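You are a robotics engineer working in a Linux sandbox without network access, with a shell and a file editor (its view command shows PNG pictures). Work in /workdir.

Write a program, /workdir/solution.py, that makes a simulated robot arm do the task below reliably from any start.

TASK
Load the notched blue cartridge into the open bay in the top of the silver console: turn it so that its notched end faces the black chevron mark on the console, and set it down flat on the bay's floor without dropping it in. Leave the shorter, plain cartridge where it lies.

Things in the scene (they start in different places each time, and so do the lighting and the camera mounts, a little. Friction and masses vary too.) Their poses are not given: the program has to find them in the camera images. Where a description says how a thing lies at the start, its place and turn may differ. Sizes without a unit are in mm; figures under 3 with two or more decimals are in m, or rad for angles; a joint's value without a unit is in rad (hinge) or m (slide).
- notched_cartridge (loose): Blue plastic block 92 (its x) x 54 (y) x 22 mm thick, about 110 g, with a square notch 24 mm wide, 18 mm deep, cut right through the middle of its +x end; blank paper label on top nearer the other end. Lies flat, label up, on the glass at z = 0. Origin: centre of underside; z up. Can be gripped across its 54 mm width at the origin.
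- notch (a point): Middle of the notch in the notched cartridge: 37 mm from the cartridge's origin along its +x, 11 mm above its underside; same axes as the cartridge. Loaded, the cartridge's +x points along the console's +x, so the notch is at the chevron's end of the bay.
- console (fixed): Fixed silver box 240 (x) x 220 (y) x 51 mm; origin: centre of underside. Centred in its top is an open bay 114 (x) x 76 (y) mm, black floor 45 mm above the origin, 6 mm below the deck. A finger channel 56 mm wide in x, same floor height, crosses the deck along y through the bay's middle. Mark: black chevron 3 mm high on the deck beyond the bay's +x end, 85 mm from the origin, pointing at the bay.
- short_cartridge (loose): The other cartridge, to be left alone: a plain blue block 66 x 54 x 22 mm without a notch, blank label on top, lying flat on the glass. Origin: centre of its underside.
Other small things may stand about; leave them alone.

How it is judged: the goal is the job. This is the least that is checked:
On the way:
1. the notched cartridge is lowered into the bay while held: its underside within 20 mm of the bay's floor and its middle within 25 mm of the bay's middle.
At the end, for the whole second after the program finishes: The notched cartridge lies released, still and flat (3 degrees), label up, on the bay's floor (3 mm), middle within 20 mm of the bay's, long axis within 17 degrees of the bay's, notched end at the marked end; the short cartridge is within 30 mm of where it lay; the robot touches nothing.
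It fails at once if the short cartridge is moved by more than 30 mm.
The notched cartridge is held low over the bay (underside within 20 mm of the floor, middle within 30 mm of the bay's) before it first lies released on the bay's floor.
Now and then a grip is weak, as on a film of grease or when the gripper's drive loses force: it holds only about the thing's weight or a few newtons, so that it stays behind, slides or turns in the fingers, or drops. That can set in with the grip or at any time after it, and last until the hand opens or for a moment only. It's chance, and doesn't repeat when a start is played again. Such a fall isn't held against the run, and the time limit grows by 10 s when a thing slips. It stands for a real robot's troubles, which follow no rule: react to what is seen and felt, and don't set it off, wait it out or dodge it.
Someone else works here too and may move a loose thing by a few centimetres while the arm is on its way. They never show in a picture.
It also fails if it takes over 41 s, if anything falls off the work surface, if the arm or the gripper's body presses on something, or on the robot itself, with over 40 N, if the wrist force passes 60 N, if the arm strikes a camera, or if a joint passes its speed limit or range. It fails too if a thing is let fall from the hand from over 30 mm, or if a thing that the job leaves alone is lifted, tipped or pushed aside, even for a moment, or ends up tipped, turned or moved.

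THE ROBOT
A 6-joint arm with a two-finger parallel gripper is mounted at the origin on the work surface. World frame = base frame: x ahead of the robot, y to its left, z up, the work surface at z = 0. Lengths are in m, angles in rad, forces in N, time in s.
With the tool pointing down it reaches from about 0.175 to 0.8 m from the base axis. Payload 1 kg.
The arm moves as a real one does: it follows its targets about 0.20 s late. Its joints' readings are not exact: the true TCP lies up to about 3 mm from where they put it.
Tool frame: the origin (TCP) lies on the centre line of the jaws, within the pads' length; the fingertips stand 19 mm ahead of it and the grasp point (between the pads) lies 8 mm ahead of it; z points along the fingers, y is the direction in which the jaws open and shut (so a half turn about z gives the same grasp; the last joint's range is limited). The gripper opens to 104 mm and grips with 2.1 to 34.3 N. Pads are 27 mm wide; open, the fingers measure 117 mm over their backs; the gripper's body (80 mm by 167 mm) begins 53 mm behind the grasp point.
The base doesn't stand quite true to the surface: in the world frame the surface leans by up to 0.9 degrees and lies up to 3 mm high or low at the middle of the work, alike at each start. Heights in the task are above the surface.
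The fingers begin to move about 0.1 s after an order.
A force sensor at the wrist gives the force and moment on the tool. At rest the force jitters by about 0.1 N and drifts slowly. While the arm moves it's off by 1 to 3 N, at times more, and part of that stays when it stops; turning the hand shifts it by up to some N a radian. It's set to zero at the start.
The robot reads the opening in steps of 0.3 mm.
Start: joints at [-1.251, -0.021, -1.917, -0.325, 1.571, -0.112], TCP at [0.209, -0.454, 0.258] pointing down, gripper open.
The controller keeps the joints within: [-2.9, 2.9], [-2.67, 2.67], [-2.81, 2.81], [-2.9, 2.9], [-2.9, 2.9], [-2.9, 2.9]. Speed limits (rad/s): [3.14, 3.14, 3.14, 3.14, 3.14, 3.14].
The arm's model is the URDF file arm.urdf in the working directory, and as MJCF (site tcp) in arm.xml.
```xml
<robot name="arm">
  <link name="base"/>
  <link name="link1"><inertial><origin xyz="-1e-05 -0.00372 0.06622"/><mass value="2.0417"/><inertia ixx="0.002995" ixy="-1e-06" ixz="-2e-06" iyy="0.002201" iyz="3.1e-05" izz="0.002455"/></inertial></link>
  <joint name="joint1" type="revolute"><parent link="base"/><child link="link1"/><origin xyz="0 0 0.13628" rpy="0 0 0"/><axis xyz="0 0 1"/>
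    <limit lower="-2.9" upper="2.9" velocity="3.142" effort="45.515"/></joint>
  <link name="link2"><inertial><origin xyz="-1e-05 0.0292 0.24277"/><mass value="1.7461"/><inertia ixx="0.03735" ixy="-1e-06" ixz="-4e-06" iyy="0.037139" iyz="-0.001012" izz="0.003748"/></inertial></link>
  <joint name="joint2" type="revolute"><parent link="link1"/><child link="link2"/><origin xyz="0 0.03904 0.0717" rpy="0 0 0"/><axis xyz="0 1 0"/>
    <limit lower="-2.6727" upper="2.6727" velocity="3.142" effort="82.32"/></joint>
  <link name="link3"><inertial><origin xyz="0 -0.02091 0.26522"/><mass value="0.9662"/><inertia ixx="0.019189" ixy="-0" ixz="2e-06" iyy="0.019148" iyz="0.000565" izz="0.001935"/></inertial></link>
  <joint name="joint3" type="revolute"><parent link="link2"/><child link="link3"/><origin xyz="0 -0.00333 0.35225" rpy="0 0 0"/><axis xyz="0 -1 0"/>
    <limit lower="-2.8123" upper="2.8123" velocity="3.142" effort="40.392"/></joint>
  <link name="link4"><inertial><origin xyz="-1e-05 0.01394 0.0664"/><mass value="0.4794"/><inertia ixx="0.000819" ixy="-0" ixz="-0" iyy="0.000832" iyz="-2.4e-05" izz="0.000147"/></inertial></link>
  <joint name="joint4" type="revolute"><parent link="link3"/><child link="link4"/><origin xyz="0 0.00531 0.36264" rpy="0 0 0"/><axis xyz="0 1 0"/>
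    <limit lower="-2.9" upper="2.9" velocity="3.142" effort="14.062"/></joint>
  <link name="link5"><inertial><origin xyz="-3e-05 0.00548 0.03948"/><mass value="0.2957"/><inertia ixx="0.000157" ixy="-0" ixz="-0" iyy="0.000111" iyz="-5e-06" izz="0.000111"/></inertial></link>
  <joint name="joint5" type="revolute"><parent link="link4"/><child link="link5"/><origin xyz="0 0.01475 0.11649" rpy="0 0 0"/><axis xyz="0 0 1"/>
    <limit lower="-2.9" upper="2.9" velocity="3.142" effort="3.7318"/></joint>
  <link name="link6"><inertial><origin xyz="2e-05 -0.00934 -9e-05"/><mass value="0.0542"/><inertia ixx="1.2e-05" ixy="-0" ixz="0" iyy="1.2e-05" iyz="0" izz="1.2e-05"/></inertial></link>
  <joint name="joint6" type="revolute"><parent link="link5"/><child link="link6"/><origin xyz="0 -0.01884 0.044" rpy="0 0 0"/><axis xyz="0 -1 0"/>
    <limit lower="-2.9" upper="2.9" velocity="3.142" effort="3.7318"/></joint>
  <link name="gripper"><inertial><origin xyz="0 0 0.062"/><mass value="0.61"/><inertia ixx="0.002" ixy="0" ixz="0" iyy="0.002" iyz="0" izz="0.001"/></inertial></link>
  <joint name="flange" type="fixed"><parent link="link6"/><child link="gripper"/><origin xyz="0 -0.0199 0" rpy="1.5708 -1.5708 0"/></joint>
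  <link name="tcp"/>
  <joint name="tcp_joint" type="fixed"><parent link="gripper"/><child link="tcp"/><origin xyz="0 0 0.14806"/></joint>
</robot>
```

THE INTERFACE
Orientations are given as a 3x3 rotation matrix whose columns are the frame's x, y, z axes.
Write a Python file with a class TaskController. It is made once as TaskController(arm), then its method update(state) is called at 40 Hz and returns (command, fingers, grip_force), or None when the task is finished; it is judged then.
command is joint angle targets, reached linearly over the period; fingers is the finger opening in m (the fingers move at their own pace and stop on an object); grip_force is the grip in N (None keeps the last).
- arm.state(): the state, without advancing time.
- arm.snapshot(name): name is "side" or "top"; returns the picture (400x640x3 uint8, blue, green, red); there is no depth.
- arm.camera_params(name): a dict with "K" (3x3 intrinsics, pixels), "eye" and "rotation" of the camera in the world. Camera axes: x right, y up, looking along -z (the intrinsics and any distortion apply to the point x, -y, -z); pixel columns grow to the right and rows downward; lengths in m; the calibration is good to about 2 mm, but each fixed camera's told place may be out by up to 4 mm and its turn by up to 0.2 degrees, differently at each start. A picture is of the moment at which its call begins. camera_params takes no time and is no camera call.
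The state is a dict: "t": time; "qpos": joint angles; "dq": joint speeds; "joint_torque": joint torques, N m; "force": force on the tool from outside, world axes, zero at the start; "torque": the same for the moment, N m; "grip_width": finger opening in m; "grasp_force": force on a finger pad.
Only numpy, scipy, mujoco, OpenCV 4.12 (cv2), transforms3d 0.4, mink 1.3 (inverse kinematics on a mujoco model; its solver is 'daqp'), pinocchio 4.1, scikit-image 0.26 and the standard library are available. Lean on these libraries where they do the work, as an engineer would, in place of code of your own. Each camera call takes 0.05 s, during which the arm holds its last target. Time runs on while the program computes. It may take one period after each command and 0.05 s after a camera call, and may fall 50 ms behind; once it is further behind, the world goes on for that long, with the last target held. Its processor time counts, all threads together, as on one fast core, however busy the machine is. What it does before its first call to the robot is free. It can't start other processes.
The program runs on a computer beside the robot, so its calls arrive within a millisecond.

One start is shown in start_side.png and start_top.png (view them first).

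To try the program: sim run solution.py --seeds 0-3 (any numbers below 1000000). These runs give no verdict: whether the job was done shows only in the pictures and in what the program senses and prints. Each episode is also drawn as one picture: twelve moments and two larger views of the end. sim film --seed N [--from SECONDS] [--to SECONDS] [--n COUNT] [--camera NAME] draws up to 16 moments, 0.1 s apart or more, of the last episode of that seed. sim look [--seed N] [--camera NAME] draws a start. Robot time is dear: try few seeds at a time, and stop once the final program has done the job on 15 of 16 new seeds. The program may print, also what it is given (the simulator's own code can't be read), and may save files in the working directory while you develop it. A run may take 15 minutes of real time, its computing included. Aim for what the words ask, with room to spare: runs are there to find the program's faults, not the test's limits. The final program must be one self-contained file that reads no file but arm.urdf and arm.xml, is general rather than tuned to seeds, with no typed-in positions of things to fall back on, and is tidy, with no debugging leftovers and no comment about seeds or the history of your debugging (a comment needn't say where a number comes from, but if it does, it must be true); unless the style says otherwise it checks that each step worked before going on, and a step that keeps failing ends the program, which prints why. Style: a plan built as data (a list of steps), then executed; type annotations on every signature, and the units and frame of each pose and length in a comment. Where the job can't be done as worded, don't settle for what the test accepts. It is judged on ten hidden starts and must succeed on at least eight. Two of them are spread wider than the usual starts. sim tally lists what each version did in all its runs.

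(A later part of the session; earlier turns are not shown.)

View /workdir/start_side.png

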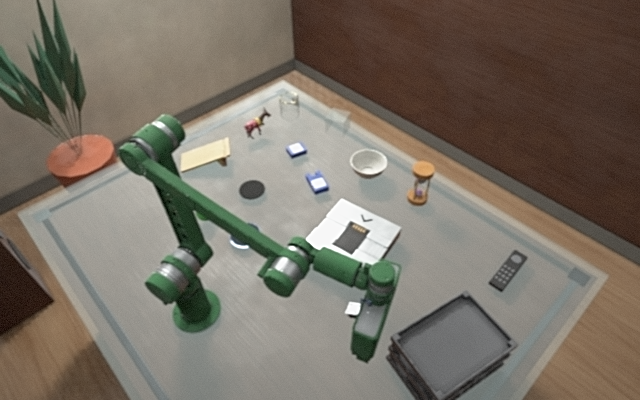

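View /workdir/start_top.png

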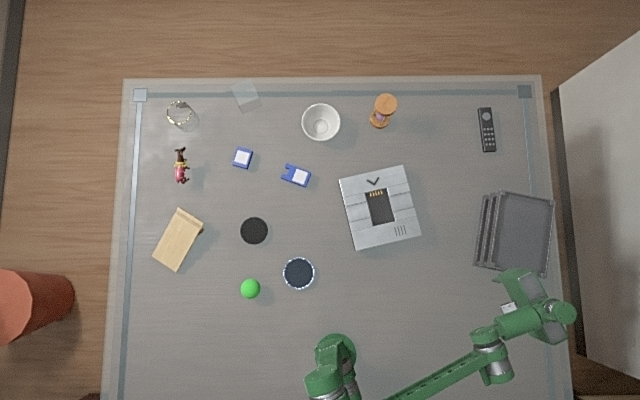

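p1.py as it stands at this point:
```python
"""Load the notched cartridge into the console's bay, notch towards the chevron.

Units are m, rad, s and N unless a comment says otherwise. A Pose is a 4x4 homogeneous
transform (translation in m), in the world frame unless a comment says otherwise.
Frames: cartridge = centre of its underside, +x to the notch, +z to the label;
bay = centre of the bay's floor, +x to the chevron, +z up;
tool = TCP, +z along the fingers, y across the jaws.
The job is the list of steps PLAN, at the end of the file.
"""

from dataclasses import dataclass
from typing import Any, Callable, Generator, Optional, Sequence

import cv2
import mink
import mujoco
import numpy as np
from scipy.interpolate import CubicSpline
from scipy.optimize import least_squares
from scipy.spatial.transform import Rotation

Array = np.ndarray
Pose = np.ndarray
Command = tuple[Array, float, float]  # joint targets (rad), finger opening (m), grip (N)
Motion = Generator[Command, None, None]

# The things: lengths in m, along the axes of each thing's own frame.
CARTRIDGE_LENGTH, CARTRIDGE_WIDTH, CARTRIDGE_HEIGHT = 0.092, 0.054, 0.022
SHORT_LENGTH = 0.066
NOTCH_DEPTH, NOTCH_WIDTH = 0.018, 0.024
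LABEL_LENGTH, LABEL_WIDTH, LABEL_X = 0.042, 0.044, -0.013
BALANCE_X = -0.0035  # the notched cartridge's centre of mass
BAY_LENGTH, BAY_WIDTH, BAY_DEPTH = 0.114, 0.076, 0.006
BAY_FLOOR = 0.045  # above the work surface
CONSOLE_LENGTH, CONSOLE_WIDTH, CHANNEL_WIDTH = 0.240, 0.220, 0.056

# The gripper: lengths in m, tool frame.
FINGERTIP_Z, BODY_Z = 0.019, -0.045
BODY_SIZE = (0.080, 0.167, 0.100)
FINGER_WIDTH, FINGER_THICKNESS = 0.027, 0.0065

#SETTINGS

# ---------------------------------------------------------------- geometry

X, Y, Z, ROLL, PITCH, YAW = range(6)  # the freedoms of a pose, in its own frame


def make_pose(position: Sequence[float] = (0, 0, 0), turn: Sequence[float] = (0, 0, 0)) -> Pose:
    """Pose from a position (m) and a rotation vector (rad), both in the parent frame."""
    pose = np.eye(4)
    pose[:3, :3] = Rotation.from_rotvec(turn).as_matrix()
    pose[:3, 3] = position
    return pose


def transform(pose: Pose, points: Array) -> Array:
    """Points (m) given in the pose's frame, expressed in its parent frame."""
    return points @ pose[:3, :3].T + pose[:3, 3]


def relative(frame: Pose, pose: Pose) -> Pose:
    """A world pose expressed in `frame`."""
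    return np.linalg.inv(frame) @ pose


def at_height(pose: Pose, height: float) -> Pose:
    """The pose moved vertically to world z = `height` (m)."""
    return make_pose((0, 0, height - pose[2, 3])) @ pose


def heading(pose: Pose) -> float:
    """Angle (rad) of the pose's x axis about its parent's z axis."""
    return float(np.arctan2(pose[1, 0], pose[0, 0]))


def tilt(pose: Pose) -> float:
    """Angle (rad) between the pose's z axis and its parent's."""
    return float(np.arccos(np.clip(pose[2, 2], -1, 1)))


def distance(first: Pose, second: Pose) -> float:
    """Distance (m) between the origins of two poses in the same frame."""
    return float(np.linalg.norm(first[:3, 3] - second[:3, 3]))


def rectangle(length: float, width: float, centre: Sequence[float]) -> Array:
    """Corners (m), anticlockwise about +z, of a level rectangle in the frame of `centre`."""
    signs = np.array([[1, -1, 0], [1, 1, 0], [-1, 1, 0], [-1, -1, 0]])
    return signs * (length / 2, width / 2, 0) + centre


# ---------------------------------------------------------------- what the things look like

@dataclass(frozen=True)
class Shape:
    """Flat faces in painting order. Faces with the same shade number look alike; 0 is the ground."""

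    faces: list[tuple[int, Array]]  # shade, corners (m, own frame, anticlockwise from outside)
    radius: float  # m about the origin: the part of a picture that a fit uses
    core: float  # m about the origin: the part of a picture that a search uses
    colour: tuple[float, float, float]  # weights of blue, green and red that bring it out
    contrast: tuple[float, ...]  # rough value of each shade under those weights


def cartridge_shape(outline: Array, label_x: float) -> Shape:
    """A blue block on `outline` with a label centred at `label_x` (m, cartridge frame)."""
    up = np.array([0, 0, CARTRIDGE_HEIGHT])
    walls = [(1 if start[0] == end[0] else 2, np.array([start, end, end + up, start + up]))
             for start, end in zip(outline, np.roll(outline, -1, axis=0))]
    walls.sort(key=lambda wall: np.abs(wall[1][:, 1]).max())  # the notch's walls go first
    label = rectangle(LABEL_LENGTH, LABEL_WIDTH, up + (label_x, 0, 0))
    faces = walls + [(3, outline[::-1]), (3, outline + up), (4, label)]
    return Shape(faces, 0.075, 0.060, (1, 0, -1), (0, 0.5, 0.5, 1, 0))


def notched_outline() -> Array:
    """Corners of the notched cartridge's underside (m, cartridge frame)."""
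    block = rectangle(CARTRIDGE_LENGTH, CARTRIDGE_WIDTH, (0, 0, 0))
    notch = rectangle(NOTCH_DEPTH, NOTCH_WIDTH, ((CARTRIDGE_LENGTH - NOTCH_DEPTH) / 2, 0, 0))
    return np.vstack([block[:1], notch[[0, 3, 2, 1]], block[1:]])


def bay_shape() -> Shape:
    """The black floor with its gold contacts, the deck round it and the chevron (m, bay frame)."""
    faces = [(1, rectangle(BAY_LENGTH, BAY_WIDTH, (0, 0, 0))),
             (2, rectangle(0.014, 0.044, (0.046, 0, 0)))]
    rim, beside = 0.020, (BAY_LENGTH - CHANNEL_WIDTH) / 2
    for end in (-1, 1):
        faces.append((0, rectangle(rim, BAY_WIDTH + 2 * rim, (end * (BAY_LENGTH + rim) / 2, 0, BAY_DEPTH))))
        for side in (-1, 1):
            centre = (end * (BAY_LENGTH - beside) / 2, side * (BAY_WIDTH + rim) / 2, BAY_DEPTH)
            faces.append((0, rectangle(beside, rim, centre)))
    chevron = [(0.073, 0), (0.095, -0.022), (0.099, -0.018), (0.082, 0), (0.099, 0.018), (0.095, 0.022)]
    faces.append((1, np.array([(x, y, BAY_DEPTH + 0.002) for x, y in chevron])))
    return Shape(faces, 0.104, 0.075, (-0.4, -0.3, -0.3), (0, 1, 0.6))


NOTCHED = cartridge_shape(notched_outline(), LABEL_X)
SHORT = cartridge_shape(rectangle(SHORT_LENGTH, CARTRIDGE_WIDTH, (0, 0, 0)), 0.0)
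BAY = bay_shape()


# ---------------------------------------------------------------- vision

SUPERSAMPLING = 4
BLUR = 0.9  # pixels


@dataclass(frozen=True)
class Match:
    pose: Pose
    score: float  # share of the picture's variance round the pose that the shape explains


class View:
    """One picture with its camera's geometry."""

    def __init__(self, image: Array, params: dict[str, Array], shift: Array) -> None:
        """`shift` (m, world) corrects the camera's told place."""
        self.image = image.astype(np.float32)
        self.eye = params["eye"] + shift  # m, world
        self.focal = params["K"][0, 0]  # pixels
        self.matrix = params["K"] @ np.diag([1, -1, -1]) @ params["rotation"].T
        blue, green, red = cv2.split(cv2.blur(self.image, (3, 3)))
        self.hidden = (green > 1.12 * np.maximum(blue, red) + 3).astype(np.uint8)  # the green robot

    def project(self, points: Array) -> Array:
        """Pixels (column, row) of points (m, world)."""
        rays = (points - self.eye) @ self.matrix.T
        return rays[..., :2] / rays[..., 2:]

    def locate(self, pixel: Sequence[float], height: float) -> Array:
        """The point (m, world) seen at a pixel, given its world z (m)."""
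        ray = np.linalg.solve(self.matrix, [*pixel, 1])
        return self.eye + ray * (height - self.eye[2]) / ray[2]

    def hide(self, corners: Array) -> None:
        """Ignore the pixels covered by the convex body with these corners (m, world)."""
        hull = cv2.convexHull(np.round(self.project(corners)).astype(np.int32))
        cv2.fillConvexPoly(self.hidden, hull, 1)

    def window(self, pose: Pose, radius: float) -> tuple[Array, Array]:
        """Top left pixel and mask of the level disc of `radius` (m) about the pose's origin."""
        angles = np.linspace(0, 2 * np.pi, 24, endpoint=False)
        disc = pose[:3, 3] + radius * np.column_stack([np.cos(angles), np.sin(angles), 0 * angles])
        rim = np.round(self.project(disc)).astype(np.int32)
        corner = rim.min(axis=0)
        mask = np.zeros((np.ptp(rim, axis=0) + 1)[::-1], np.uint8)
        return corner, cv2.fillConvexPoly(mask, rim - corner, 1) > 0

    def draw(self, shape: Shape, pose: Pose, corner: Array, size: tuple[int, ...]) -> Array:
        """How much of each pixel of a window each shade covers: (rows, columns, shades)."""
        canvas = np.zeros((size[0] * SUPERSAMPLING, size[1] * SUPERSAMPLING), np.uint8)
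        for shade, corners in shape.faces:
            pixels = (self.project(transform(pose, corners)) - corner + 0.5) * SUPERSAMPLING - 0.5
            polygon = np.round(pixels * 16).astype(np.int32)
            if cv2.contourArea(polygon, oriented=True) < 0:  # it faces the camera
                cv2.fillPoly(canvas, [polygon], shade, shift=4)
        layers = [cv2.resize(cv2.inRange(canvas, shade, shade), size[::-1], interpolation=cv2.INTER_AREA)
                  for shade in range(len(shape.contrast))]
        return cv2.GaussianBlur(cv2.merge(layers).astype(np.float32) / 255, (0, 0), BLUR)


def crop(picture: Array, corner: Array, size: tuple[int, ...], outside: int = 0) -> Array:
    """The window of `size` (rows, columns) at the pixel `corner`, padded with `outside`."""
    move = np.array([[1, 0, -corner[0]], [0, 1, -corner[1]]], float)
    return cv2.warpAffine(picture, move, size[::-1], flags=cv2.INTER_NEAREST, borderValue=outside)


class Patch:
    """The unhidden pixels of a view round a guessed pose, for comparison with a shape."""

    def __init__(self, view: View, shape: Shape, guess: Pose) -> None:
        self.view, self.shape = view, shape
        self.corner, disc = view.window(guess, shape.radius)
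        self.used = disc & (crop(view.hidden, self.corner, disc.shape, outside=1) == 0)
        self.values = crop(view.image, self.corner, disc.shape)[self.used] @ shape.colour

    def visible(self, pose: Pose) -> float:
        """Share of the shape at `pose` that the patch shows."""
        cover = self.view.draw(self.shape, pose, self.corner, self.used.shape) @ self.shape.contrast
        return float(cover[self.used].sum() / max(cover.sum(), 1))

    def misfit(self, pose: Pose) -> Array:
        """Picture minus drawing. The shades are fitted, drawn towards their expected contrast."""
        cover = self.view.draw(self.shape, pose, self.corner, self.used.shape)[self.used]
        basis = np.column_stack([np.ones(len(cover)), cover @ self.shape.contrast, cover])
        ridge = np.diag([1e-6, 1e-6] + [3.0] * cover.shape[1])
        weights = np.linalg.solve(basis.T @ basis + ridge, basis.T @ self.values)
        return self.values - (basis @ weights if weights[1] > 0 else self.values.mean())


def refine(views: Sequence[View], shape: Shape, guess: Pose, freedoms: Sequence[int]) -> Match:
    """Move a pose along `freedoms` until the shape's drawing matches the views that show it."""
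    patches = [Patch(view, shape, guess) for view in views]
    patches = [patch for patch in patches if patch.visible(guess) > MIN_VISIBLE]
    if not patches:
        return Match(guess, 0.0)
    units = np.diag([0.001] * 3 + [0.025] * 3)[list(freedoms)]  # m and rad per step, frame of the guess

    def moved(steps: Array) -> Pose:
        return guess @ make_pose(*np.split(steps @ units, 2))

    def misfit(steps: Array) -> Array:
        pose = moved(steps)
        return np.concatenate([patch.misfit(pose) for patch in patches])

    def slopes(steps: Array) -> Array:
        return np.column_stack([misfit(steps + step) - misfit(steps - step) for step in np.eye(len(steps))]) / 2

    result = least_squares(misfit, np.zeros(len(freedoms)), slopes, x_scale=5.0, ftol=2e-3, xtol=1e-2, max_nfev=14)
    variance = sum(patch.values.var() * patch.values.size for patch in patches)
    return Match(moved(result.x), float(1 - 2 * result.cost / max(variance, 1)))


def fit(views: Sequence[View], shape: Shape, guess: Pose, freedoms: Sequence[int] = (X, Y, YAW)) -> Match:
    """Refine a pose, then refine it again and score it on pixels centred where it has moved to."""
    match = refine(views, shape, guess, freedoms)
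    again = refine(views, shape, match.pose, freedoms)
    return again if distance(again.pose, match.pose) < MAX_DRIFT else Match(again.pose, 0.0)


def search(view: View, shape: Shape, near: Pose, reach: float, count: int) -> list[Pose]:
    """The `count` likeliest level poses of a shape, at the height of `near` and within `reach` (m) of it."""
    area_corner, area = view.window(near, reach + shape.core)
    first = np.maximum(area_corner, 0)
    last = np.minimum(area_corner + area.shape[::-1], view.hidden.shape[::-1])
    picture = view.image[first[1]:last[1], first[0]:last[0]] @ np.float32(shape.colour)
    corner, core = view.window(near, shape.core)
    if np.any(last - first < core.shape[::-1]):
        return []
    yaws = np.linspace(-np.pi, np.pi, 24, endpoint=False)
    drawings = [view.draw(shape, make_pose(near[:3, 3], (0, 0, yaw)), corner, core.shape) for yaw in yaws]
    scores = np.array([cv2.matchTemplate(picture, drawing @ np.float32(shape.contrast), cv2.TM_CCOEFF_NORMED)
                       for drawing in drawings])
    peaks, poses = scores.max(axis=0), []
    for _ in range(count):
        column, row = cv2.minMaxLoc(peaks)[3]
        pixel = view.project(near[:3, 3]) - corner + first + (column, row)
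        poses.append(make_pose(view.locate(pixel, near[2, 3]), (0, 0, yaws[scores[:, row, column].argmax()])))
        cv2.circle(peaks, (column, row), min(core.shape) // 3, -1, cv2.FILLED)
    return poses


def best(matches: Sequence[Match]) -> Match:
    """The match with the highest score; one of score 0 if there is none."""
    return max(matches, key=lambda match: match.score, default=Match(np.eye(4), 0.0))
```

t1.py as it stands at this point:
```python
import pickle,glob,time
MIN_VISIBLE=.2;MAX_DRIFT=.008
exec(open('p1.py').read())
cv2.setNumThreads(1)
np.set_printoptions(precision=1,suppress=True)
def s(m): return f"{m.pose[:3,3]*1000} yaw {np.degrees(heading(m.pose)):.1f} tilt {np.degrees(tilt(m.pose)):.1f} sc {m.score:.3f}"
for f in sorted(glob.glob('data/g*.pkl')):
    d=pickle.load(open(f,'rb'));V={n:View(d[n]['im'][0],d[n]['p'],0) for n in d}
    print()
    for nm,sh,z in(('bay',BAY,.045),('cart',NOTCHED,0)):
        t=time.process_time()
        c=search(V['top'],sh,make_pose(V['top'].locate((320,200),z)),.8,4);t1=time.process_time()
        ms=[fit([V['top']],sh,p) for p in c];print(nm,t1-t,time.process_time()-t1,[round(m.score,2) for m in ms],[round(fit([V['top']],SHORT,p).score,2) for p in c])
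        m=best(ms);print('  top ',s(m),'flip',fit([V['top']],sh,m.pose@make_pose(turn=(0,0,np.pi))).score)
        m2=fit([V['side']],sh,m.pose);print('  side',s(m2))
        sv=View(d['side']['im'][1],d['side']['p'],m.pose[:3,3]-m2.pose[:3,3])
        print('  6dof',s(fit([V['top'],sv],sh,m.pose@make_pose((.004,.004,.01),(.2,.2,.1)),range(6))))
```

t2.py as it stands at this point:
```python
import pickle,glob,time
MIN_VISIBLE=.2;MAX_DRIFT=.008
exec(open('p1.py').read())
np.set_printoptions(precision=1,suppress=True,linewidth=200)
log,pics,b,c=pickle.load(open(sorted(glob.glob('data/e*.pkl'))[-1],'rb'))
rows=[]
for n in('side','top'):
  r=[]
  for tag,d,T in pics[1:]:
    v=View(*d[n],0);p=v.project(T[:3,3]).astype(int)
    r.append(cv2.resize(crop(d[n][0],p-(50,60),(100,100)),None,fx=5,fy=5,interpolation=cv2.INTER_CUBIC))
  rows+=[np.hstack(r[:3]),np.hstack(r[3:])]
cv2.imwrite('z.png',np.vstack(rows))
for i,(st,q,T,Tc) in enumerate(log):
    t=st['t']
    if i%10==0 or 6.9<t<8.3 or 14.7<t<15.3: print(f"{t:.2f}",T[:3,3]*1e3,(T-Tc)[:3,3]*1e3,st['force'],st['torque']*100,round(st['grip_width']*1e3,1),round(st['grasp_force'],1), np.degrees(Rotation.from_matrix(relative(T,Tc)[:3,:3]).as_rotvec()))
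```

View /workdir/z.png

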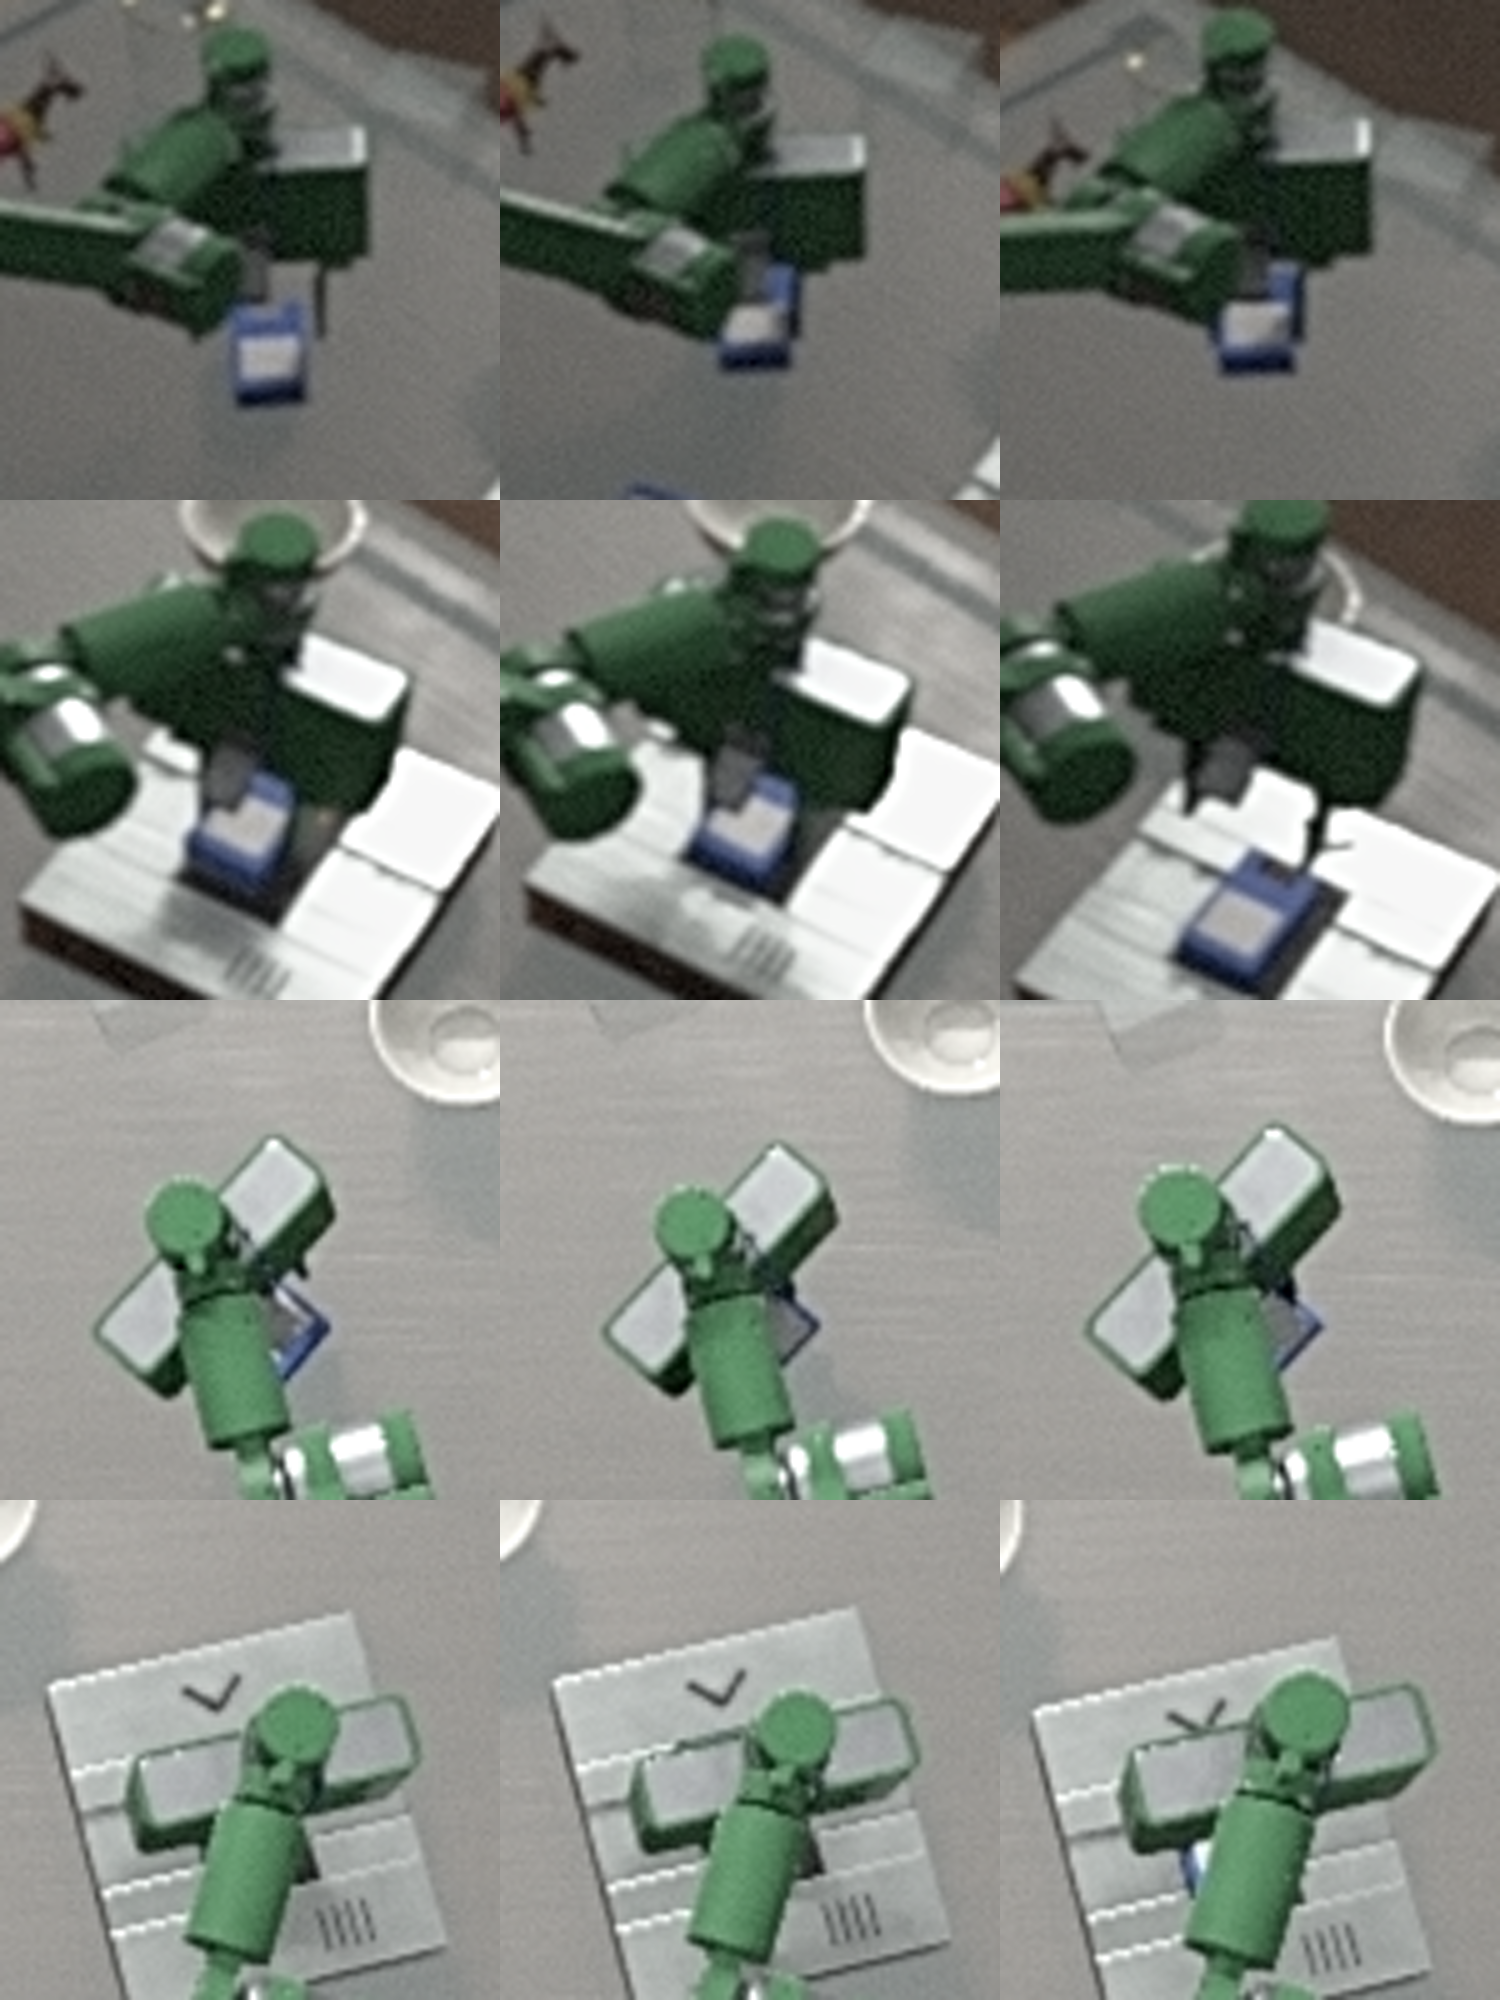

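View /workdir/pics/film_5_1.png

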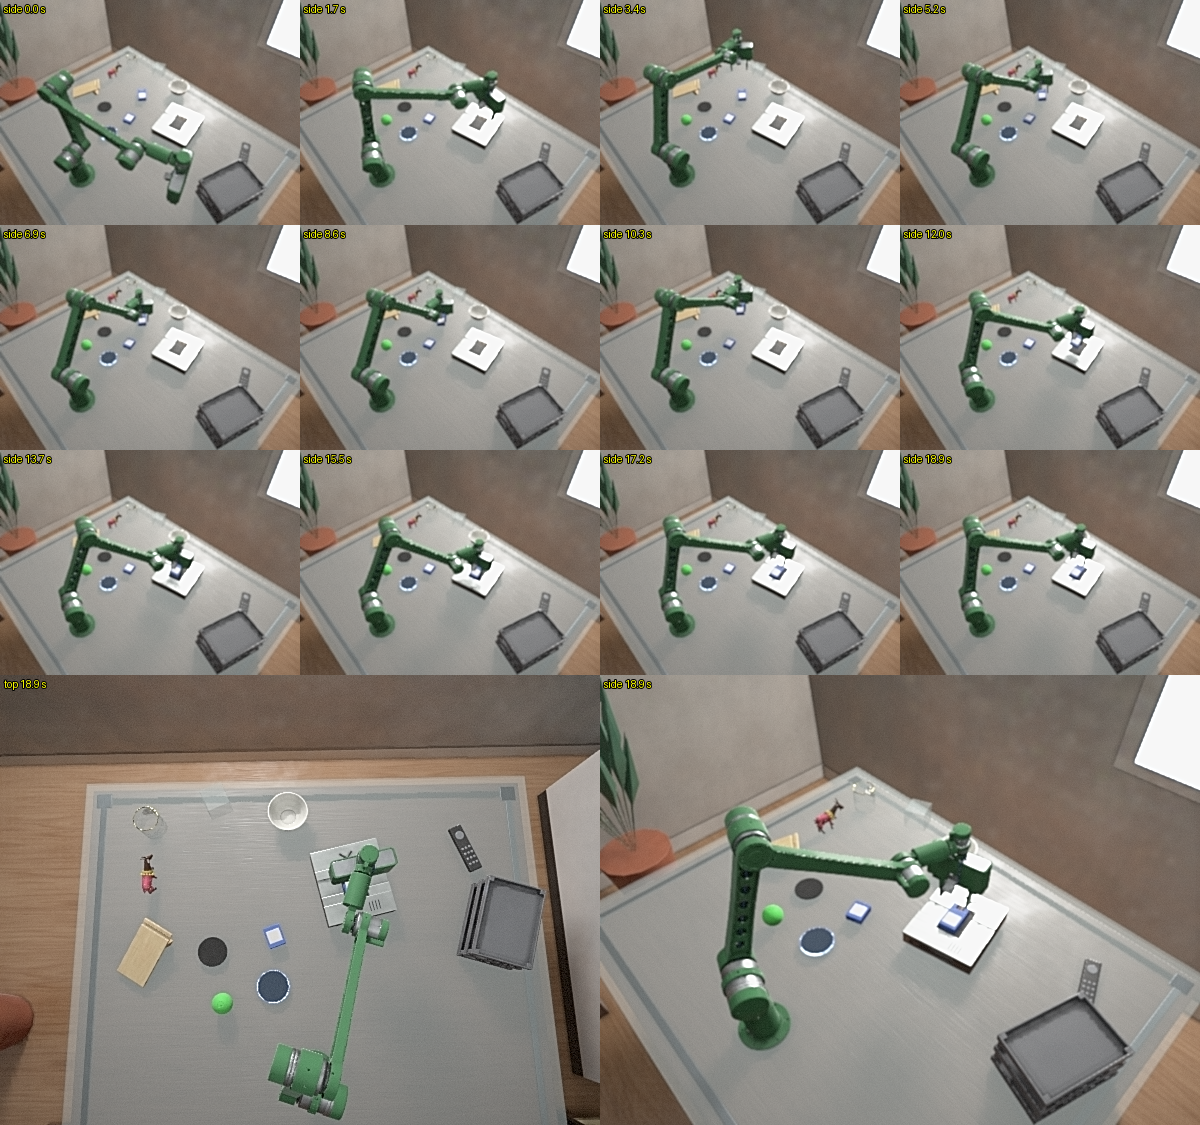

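```bash
cd /workdir; python3 - <<'E'
s=open('p1.py').read()
a=s.index('class Patch:');b=s.index('def refine(')
s=s[:a]+'''class Patch:
    """The unhidden pixels of a view round a guessed pose, for comparison with a shape."""

    def __init__(self, view: View, shape: Shape, guess: Pose) -> None:
        self.view, self.shape = view, shape
        self.corner, disc = view.window(guess, shape.radius)
        self.used = disc & (crop(view.hidden, self.corner, disc.shape, outside=1) == 0)
        self.values = crop(view.image, self.corner, disc.shape) @ shape.channels.T

    def cover(self, pose: Pose) -> Array:
        """The shape drawn at `pose`: (rows, columns, shades)."""
        return self.view.draw(self.shape, pose, self.corner, self.used.shape)

    def visible(self, pose: Pose) -> float:
        """Share of the shape at `pose` that the patch shows."""
        cover = self.cover(pose)[..., 1:]
        return float(cover[self.used].sum() / max(cover.sum(), 1))

    def misfit(self, pose: Pose) -> Array:
        """Picture minus drawing: (channels, pixels). The drawing's shades are fitted to the picture."""
        cover = self.cover(pose)
        bare = (self.used * cover[..., 0] ** 8 + 1e-6)[..., None]
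        smooth = cv2.GaussianBlur(np.dstack([self.values * bare, bare]), (0, 0), GROUND_BLUR)[self.used]
        ground, cover, values = smooth[:, :-1] / smooth[:, -1:], cover[self.used], self.values[self.used]
        misfits = []
        for channel, contrast in enumerate(self.shape.contrast):
            rest = values[:, channel] - cover[:, 0] * (ground[:, channel] - ground[:, channel].mean())
            basis = np.column_stack([np.ones(len(cover)), cover @ contrast, cover])
            ridge = np.diag([1e-6, 1e-6] + [SHADE_PRIOR] * len(contrast))
            weights = np.linalg.solve(basis.T @ basis + ridge, basis.T @ rest)
            misfits.append(rest - (basis @ weights if channel or weights[1] > 0 else rest.mean()))
        return np.array(misfits)


'''+s[b:]
s=s.replace('''    colour: tuple[float, float, float]  # weights of blue, green and red that bring it out
    contrast: tuple[float, ...]  # rough value of each shade under those weights''','''    channels: Array  # rows of blue, green and red weights; the first tells it from other things
    contrast: Array  # rough relative value of each shade in each channel''')
s=s.replace('''    return Shape(faces, 0.075, 0.060, (1, 0, -1), (0, 0.5, 0.5, 1, 0))''','''    blueness_and_brightness = np.float32([[1, 0, -1], [0, LW, LW]])
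    contrast = np.float32([[0, 0.5, 0.5, 1, 0], [0, -1, -1, -0.4, 0.7]])
    return Shape(faces, 0.075, 0.060, blueness_and_brightness, contrast)''')
s=s.replace("(-0.4, -0.3, -0.3), (0, 1, 0.6))","np.float32([[-0.4, -0.3, -0.3]]), np.float32([[0, 1, 0.6]]))")
s=s.replace("range(len(shape.contrast))","range(shape.contrast.shape[1])").replace("np.float32(shape.colour)","shape.channels[0]").replace("np.float32(shape.contrast)","shape.contrast[0]")
s=s.replace("patch.misfit(pose) for","patch.misfit(pose).ravel() for")
s=s.replace('''    variance = sum(patch.values.var() * patch.values.size for patch in patches)
    return Match(moved(result.x), float(1 - 2 * result.cost / max(variance, 1)))''','''    left = sum(np.sum(patch.misfit(moved(result.x))[0] ** 2) for patch in patches)
    whole = sum(patch.values[patch.used, 0].var() * patch.used.sum() for patch in patches)
    return Match(moved(result.x), float(1 - left / max(whole, 1)))''')
s=s.replace("self.image = image.astype(np.float32)","self.image = cv2.GaussianBlur(image.astype(np.float32), (0, 0), PICTURE_BLUR)")
s=s.replace("BLUR = 0.9  # pixels\n","").replace("(0, 0), BLUR)","(0, 0), DRAWING_BLUR)")
open('p1.py','w').write(s)
E
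cat > t3.py <<'E'
import pickle,glob,time,sys
MIN_VISIBLE=.2;MAX_DRIFT=.008;LW=float(sys.argv[1]);GROUND_BLUR=float(sys.argv[2]);PICTURE_BLUR=.7;DRAWING_BLUR=1.0;SHADE_PRIOR=3.
exec(open('p1.py').read())
cv2.setNumThreads(1)
np.set_printoptions(precision=1,suppress=True,linewidth=200)
def s(m): return f"{m.pose[:3,3]*1000} rpy {Rotation.from_matrix(m.pose[:3,:3]).as_euler('xyz',True)} sc {m.score:.3f}"
def box(sz,c): return np.vstack([rectangle(sz[0],sz[1],np.add(c,(0,0,k*sz[2]/2))) for k in(-1,1)])
for f in sorted(glob.glob('data/g*.pkl')):
    d=pickle.load(open(f,'rb'));V={n:View(d[n]['im'][0],d[n]['p'],0) for n in d}
    for nm,sh,z in(('bay',BAY,.045),('cart',NOTCHED,0)):
        c=search(V['top'],sh,make_pose(V['top'].locate((320,200),z)),.8,3)
        ms=[fit([V['top']],sh,p) for p in c];m=best(ms);m2=fit([V['side']],sh,m.pose)
        print(nm,[round(m.score,2) for m in ms],'flip',round(fit([V['top']],sh,m.pose@make_pose(turn=(0,0,np.pi))).score,2),s(m),'|',s(m2))
    sv=View(d['side']['im'][1],d['side']['p'],m.pose[:3,3]-m2.pose[:3,3]);t=time.process_time()
    print('  6dof',s(fit([V['top'],sv],sh,m.pose@make_pose((.004,.004,.01),(.2,.2,.1)),range(6))),time.process_time()-t)
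log,pics,b,c=pickle.load(open(sorted(glob.glob('data/e*.pkl'))[-1],'rb'))
bs=fit([View(*pics[0][1]['side'],0)],BAY,b).pose;R=[]
for tag,d,T in pics:
  for n in('top','side'):
    v=View(*d[n],(b-bs)[:3,3]*(n=='side'));v0=View(*d[n],0)
    w=.084 if tag=='hover' else .074 if tag=='up' else .054
    B=[box(BODY_SIZE,(0,0,BODY_Z-.05)),box((.05,.04,.01),(-.06,0,-.065))]+[box((.027,.0065,.064),(0,k*(w/2+.003),-.013)) for k in(-1,1)]
    p=v.project(T[:3,3]).astype(int)-(40,50);im=d[n][0].copy();im[v.hidden>0]//=2;im=cv2.resize(crop(im,p,(80,80)),None,fx=5,fy=5,interpolation=cv2.INTER_CUBIC)
    for x in B:
        v.hide(transform(T,x)+v.eye-v0.eye);cv2.polylines(im,[cv2.convexHull(((v0.project(transform(T,x))-p+.5)*5).astype('i4'))],True,(0,0,255))
    R.append(im)
  if tag in('over','down','up'):
    g=at_height(b,.045+(.0194 if tag=='over' else 0))
    for fr in((X,Y),(X,Y,PITCH)): m=fit([v],NOTCHED,g,fr);print(tag,s(Match(relative(b,m.pose),m.score)))
R+=R[:2];cv2.imwrite('z.png',np.vstack([np.hstack(R[i:i+4]) for i in range(0,16,4)]))
E
export OMP_NUM_THREADS=1; for a in "0.001 6" "0.25 3" "0.25 6"; do echo $a; python3 t3.py $a; done
```

View /workdir/z.png

```text
0.001 6
bay [0.93, 0.77, 0.58] flip 0.86 [ 562.4 -343.1   45. ] rpy [0.  0.  1.5] sc 0.931 | [ 562.5 -341.5   45. ] rpy [0.  0.  1.5] sc 0.935
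cart [0.91, 0.75, 0.63] flip 0.74 [648.6 176.6   0. ] rpy [ 0.  0. 59.] sc 0.914 | [645.7 174.4   0. ] rpy [ 0.   0.  58.6] sc 0.942
  6dof [645.7 177.3   2.4] rpy [ 7.8 -0.6 59.7] sc 0.926 0.24139693900000003
bay [0.96, 0.76, 0.59] flip 0.9 [ 526.9 -252.6   45. ] rpy [  0.    0.  -13.7] sc 0.960 | [ 520.5 -253.2   45. ] rpy [  0.    0.  -14.6] sc 0.937
cart [0.93, 0.74, 0.58] flip 0.73 [609.6 388.6   0. ] rpy [  0.    0.  120.9] sc 0.928 | [601.9 385.2   0. ] rpy [  0.    0.  123.2] sc 0.909
  6dof [606.5 389.    0.2] rpy [  7.   -5.2 121.8] sc 0.932 0.16817886399999993
bay [0.95, 0.77, 0.58] flip 0.87 [ 552.4 -181.3   45. ] rpy [  0.    0.  -12.1] sc 0.946 | [ 553.3 -175.1   45. ] rpy [  0.    0.  -12.6] sc 0.954
cart [0.92, 0.71, 0.64] flip 0.7 [633.2 249.9   0. ] rpy [ 0.   0.  41.9] sc 0.920 | [633.  254.5   0. ] rpy [ 0.   0.  43.9] sc 0.938
  6dof [631.3 251.9   2.3] rpy [ 8.7 -2.  43.2] sc 0.927 0.186361985
bay [0.91, 0.75, 0.58] flip 0.87 [ 577.7 -131.    45. ] rpy [ 0.   0.  12.6] sc 0.912 | [ 580.6 -140.9   45. ] rpy [ 0.   0.  13.2] sc 0.917
cart [0.93, 0.74, 0.55] flip 0.71 [610.4 218.5   0. ] rpy [ 0.   0.  48.4] sc 0.929 | [610.5 205.4   0. ] rpy [ 0.   0.  47.9] sc 0.938
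  6dof [607.5 220.6   2.7] rpy [12.6 -1.1 49.9] sc 0.929 0.19207241200000036
over [-1.9  5.8 19.4] rpy [0. 0. 0.] sc 0.956
over [ 0.3  6.  19.4] rpy [-0.  -3.1 -0. ] sc 0.959
down [-0.1  6.1  0. ] rpy [0. 0. 0.] sc 0.964
down [ 2.3  6.5 -0. ] rpy [-0.  -5.6  0. ] sc 0.968
up [-6.1  5.3  0. ] rpy [0. 0. 0.] sc 0.931
up [-7.1  5.5  0. ] rpy [-0.   3.8  0. ] sc 0.942
0.25 3
bay [0.94, 0.78, 0.59] flip 0.88 [ 562.7 -343.5   45. ] rpy [0.  0.  2.1] sc 0.942 | [ 563.1 -341.6   45. ] rpy [0.  0.  1.9] sc 0.954
cart [0.93, 0.75, 0.7] flip 0.74 [647.8 176.5   0. ] rpy [ 0.   0.  58.7] sc 0.933 | [646.5 175.9   0. ] rpy [ 0.   0.  58.5] sc 0.935
  6dof [635.2 168.8  29.9] rpy [ 7.  19.1 57.7] sc 0.901 0.14112809199999998
bay [0.96, 0.77, 0.59] flip 0.91 [ 526.8 -252.5   45. ] rpy [  0.    0.  -13.9] sc 0.965 | [ 520.5 -253.4   45. ] rpy [  0.    0.  -14.5] sc 0.957
cart [0.94, 0.75, 0.64] flip 0.71 [610.  388.4   0. ] rpy [  0.    0.  121.4] sc 0.942 | [602.9 385.7   0. ] rpy [  0.    0.  120.2] sc 0.909
  6dof [608.9 388.7  -1.3] rpy [  3.4  -1.7 121.8] sc 0.936 0.2190364429999998
bay [0.95, 0.78, 0.59] flip 0.88 [ 552.4 -181.2   45. ] rpy [  0.    0.  -12.2] sc 0.953 | [ 553.3 -175.3   45. ] rpy [  0.    0.  -12.3] sc 0.966
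cart [0.94, 0.73, 0.7] flip 0.71 [633.  249.8   0. ] rpy [ 0.   0.  42.4] sc 0.936 | [634.2 256.5   0. ] rpy [ 0.  0. 42.] sc 0.945
  6dof [622.7 240.2  29.8] rpy [-2.8 17.1 41.5] sc 0.895 0.17852029599999986
bay [0.93, 0.76, 0.59] flip 0.9 [ 577.9 -131.    45. ] rpy [ 0.   0.  12.9] sc 0.932 | [ 580.4 -140.6   45. ] rpy [ 0.  0. 13.] sc 0.937
cart [0.94, 0.74, 0.65] flip 0.72 [610.3 218.1   0. ] rpy [ 0.   0.  49.5] sc 0.943 | [612.2 206.8   0. ] rpy [ 0.   0.  49.1] sc 0.934
  6dof [599.3 212.8  27.4] rpy [ 8.6 13.2 50.3] sc 0.897 0.16520597100000023
over [ 0.8  8.  19.4] rpy [0. 0. 0.] sc 0.953
over [ 0.2  7.3 19.4] rpy [-0.   0.6  0. ] sc 0.953
down [-6.8 -0.9  0. ] rpy [0. 0. 0.] sc 0.890
down [-4.1 -0.7  0. ] rpy [-0.  -3.5  0. ] sc 0.883
up [-5.9  4.   0. ] rpy [0. 0. 0.] sc 0.925
up [-6.3  4.7  0. ] rpy [ 0.   1.7 -0. ] sc 0.935
0.25 6
bay [0.93, 0.77, 0.58] flip 0.86 [ 562.4 -343.1   45. ] rpy [0.  0.  1.5] sc 0.931 | [ 562.5 -341.5   45. ] rpy [0.  0.  1.5] sc 0.935
cart [0.92, 0.73, 0.63] flip 0.75 [648.5 176.9   0. ] rpy [ 0.   0.  58.8] sc 0.916 | [646.6 175.9   0. ] rpy [ 0.   0.  58.9] sc 0.928
  6dof [636.4 167.9  31. ] rpy [ 2.1 20.4 56.8] sc 0.858 0.20927215199999993
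bay [0.96, 0.76, 0.59] flip 0.9 [ 526.9 -252.6   45. ] rpy [  0.    0.  -13.7] sc 0.960 | [ 520.5 -253.2   45. ] rpy [  0.    0.  -14.6] sc 0.937
cart [0.93, 0.74, 0.58] flip 0.72 [609.8 388.6   0. ] rpy [  0.    0.  121.1] sc 0.931 | [603.7 386.5   0. ] rpy [  0.    0.  121.5] sc 0.905
  6dof [609.1 389.   -1. ] rpy [  1.3  -1.5 121.4] sc 0.927 0.19535686399999985
bay [0.95, 0.77, 0.58] flip 0.87 [ 552.4 -181.3   45. ] rpy [  0.    0.  -12.1] sc 0.946 | [ 553.3 -175.1   45. ] rpy [  0.    0.  -12.6] sc 0.954
cart [0.92, 0.71, 0.64] flip 0.71 [633.2 250.    0. ] rpy [ 0.   0.  42.4] sc 0.920 | [634.1 256.1   0. ] rpy [ 0.   0.  42.2] sc 0.936
  6dof [622.6 241.8  29.9] rpy [-0.7 17.1 41.5] sc 0.846 0.14399259599999992
bay [0.91, 0.75, 0.58] flip 0.87 [ 577.7 -131.    45. ] rpy [ 0.   0.  12.6] sc 0.912 | [ 580.6 -140.9   45. ] rpy [ 0.   0.  13.2] sc 0.917
cart [0.93, 0.74, 0.54] flip 0.72 [610.3 218.5   0. ] rpy [ 0.   0.  49.1] sc 0.928 | [611.6 206.8   0. ] rpy [ 0.   0.  49.3] sc 0.935
  6dof [600.6 215.   27.3] rpy [10.8  6.2 49.7] sc 0.881 0.14967672300000023
over [-6.1 -2.1 19.4] rpy [0. 0. 0.] sc 0.880
over [-11.5  -1.6  19.4] rpy [-0.   8.4  0. ] sc 0.907
down [-7.3 -2.5  0. ] rpy [0. 0. 0.] sc 0.859
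down [-10.  -5.   0.] rpy [-0.  5.  0.] sc 0.832
up [-5.4 -0.5  0. ] rpy [0. 0. 0.] sc 0.835
up [-7.3 -0.3  0. ] rpy [0.  2.4 0. ] sc 0.840
```

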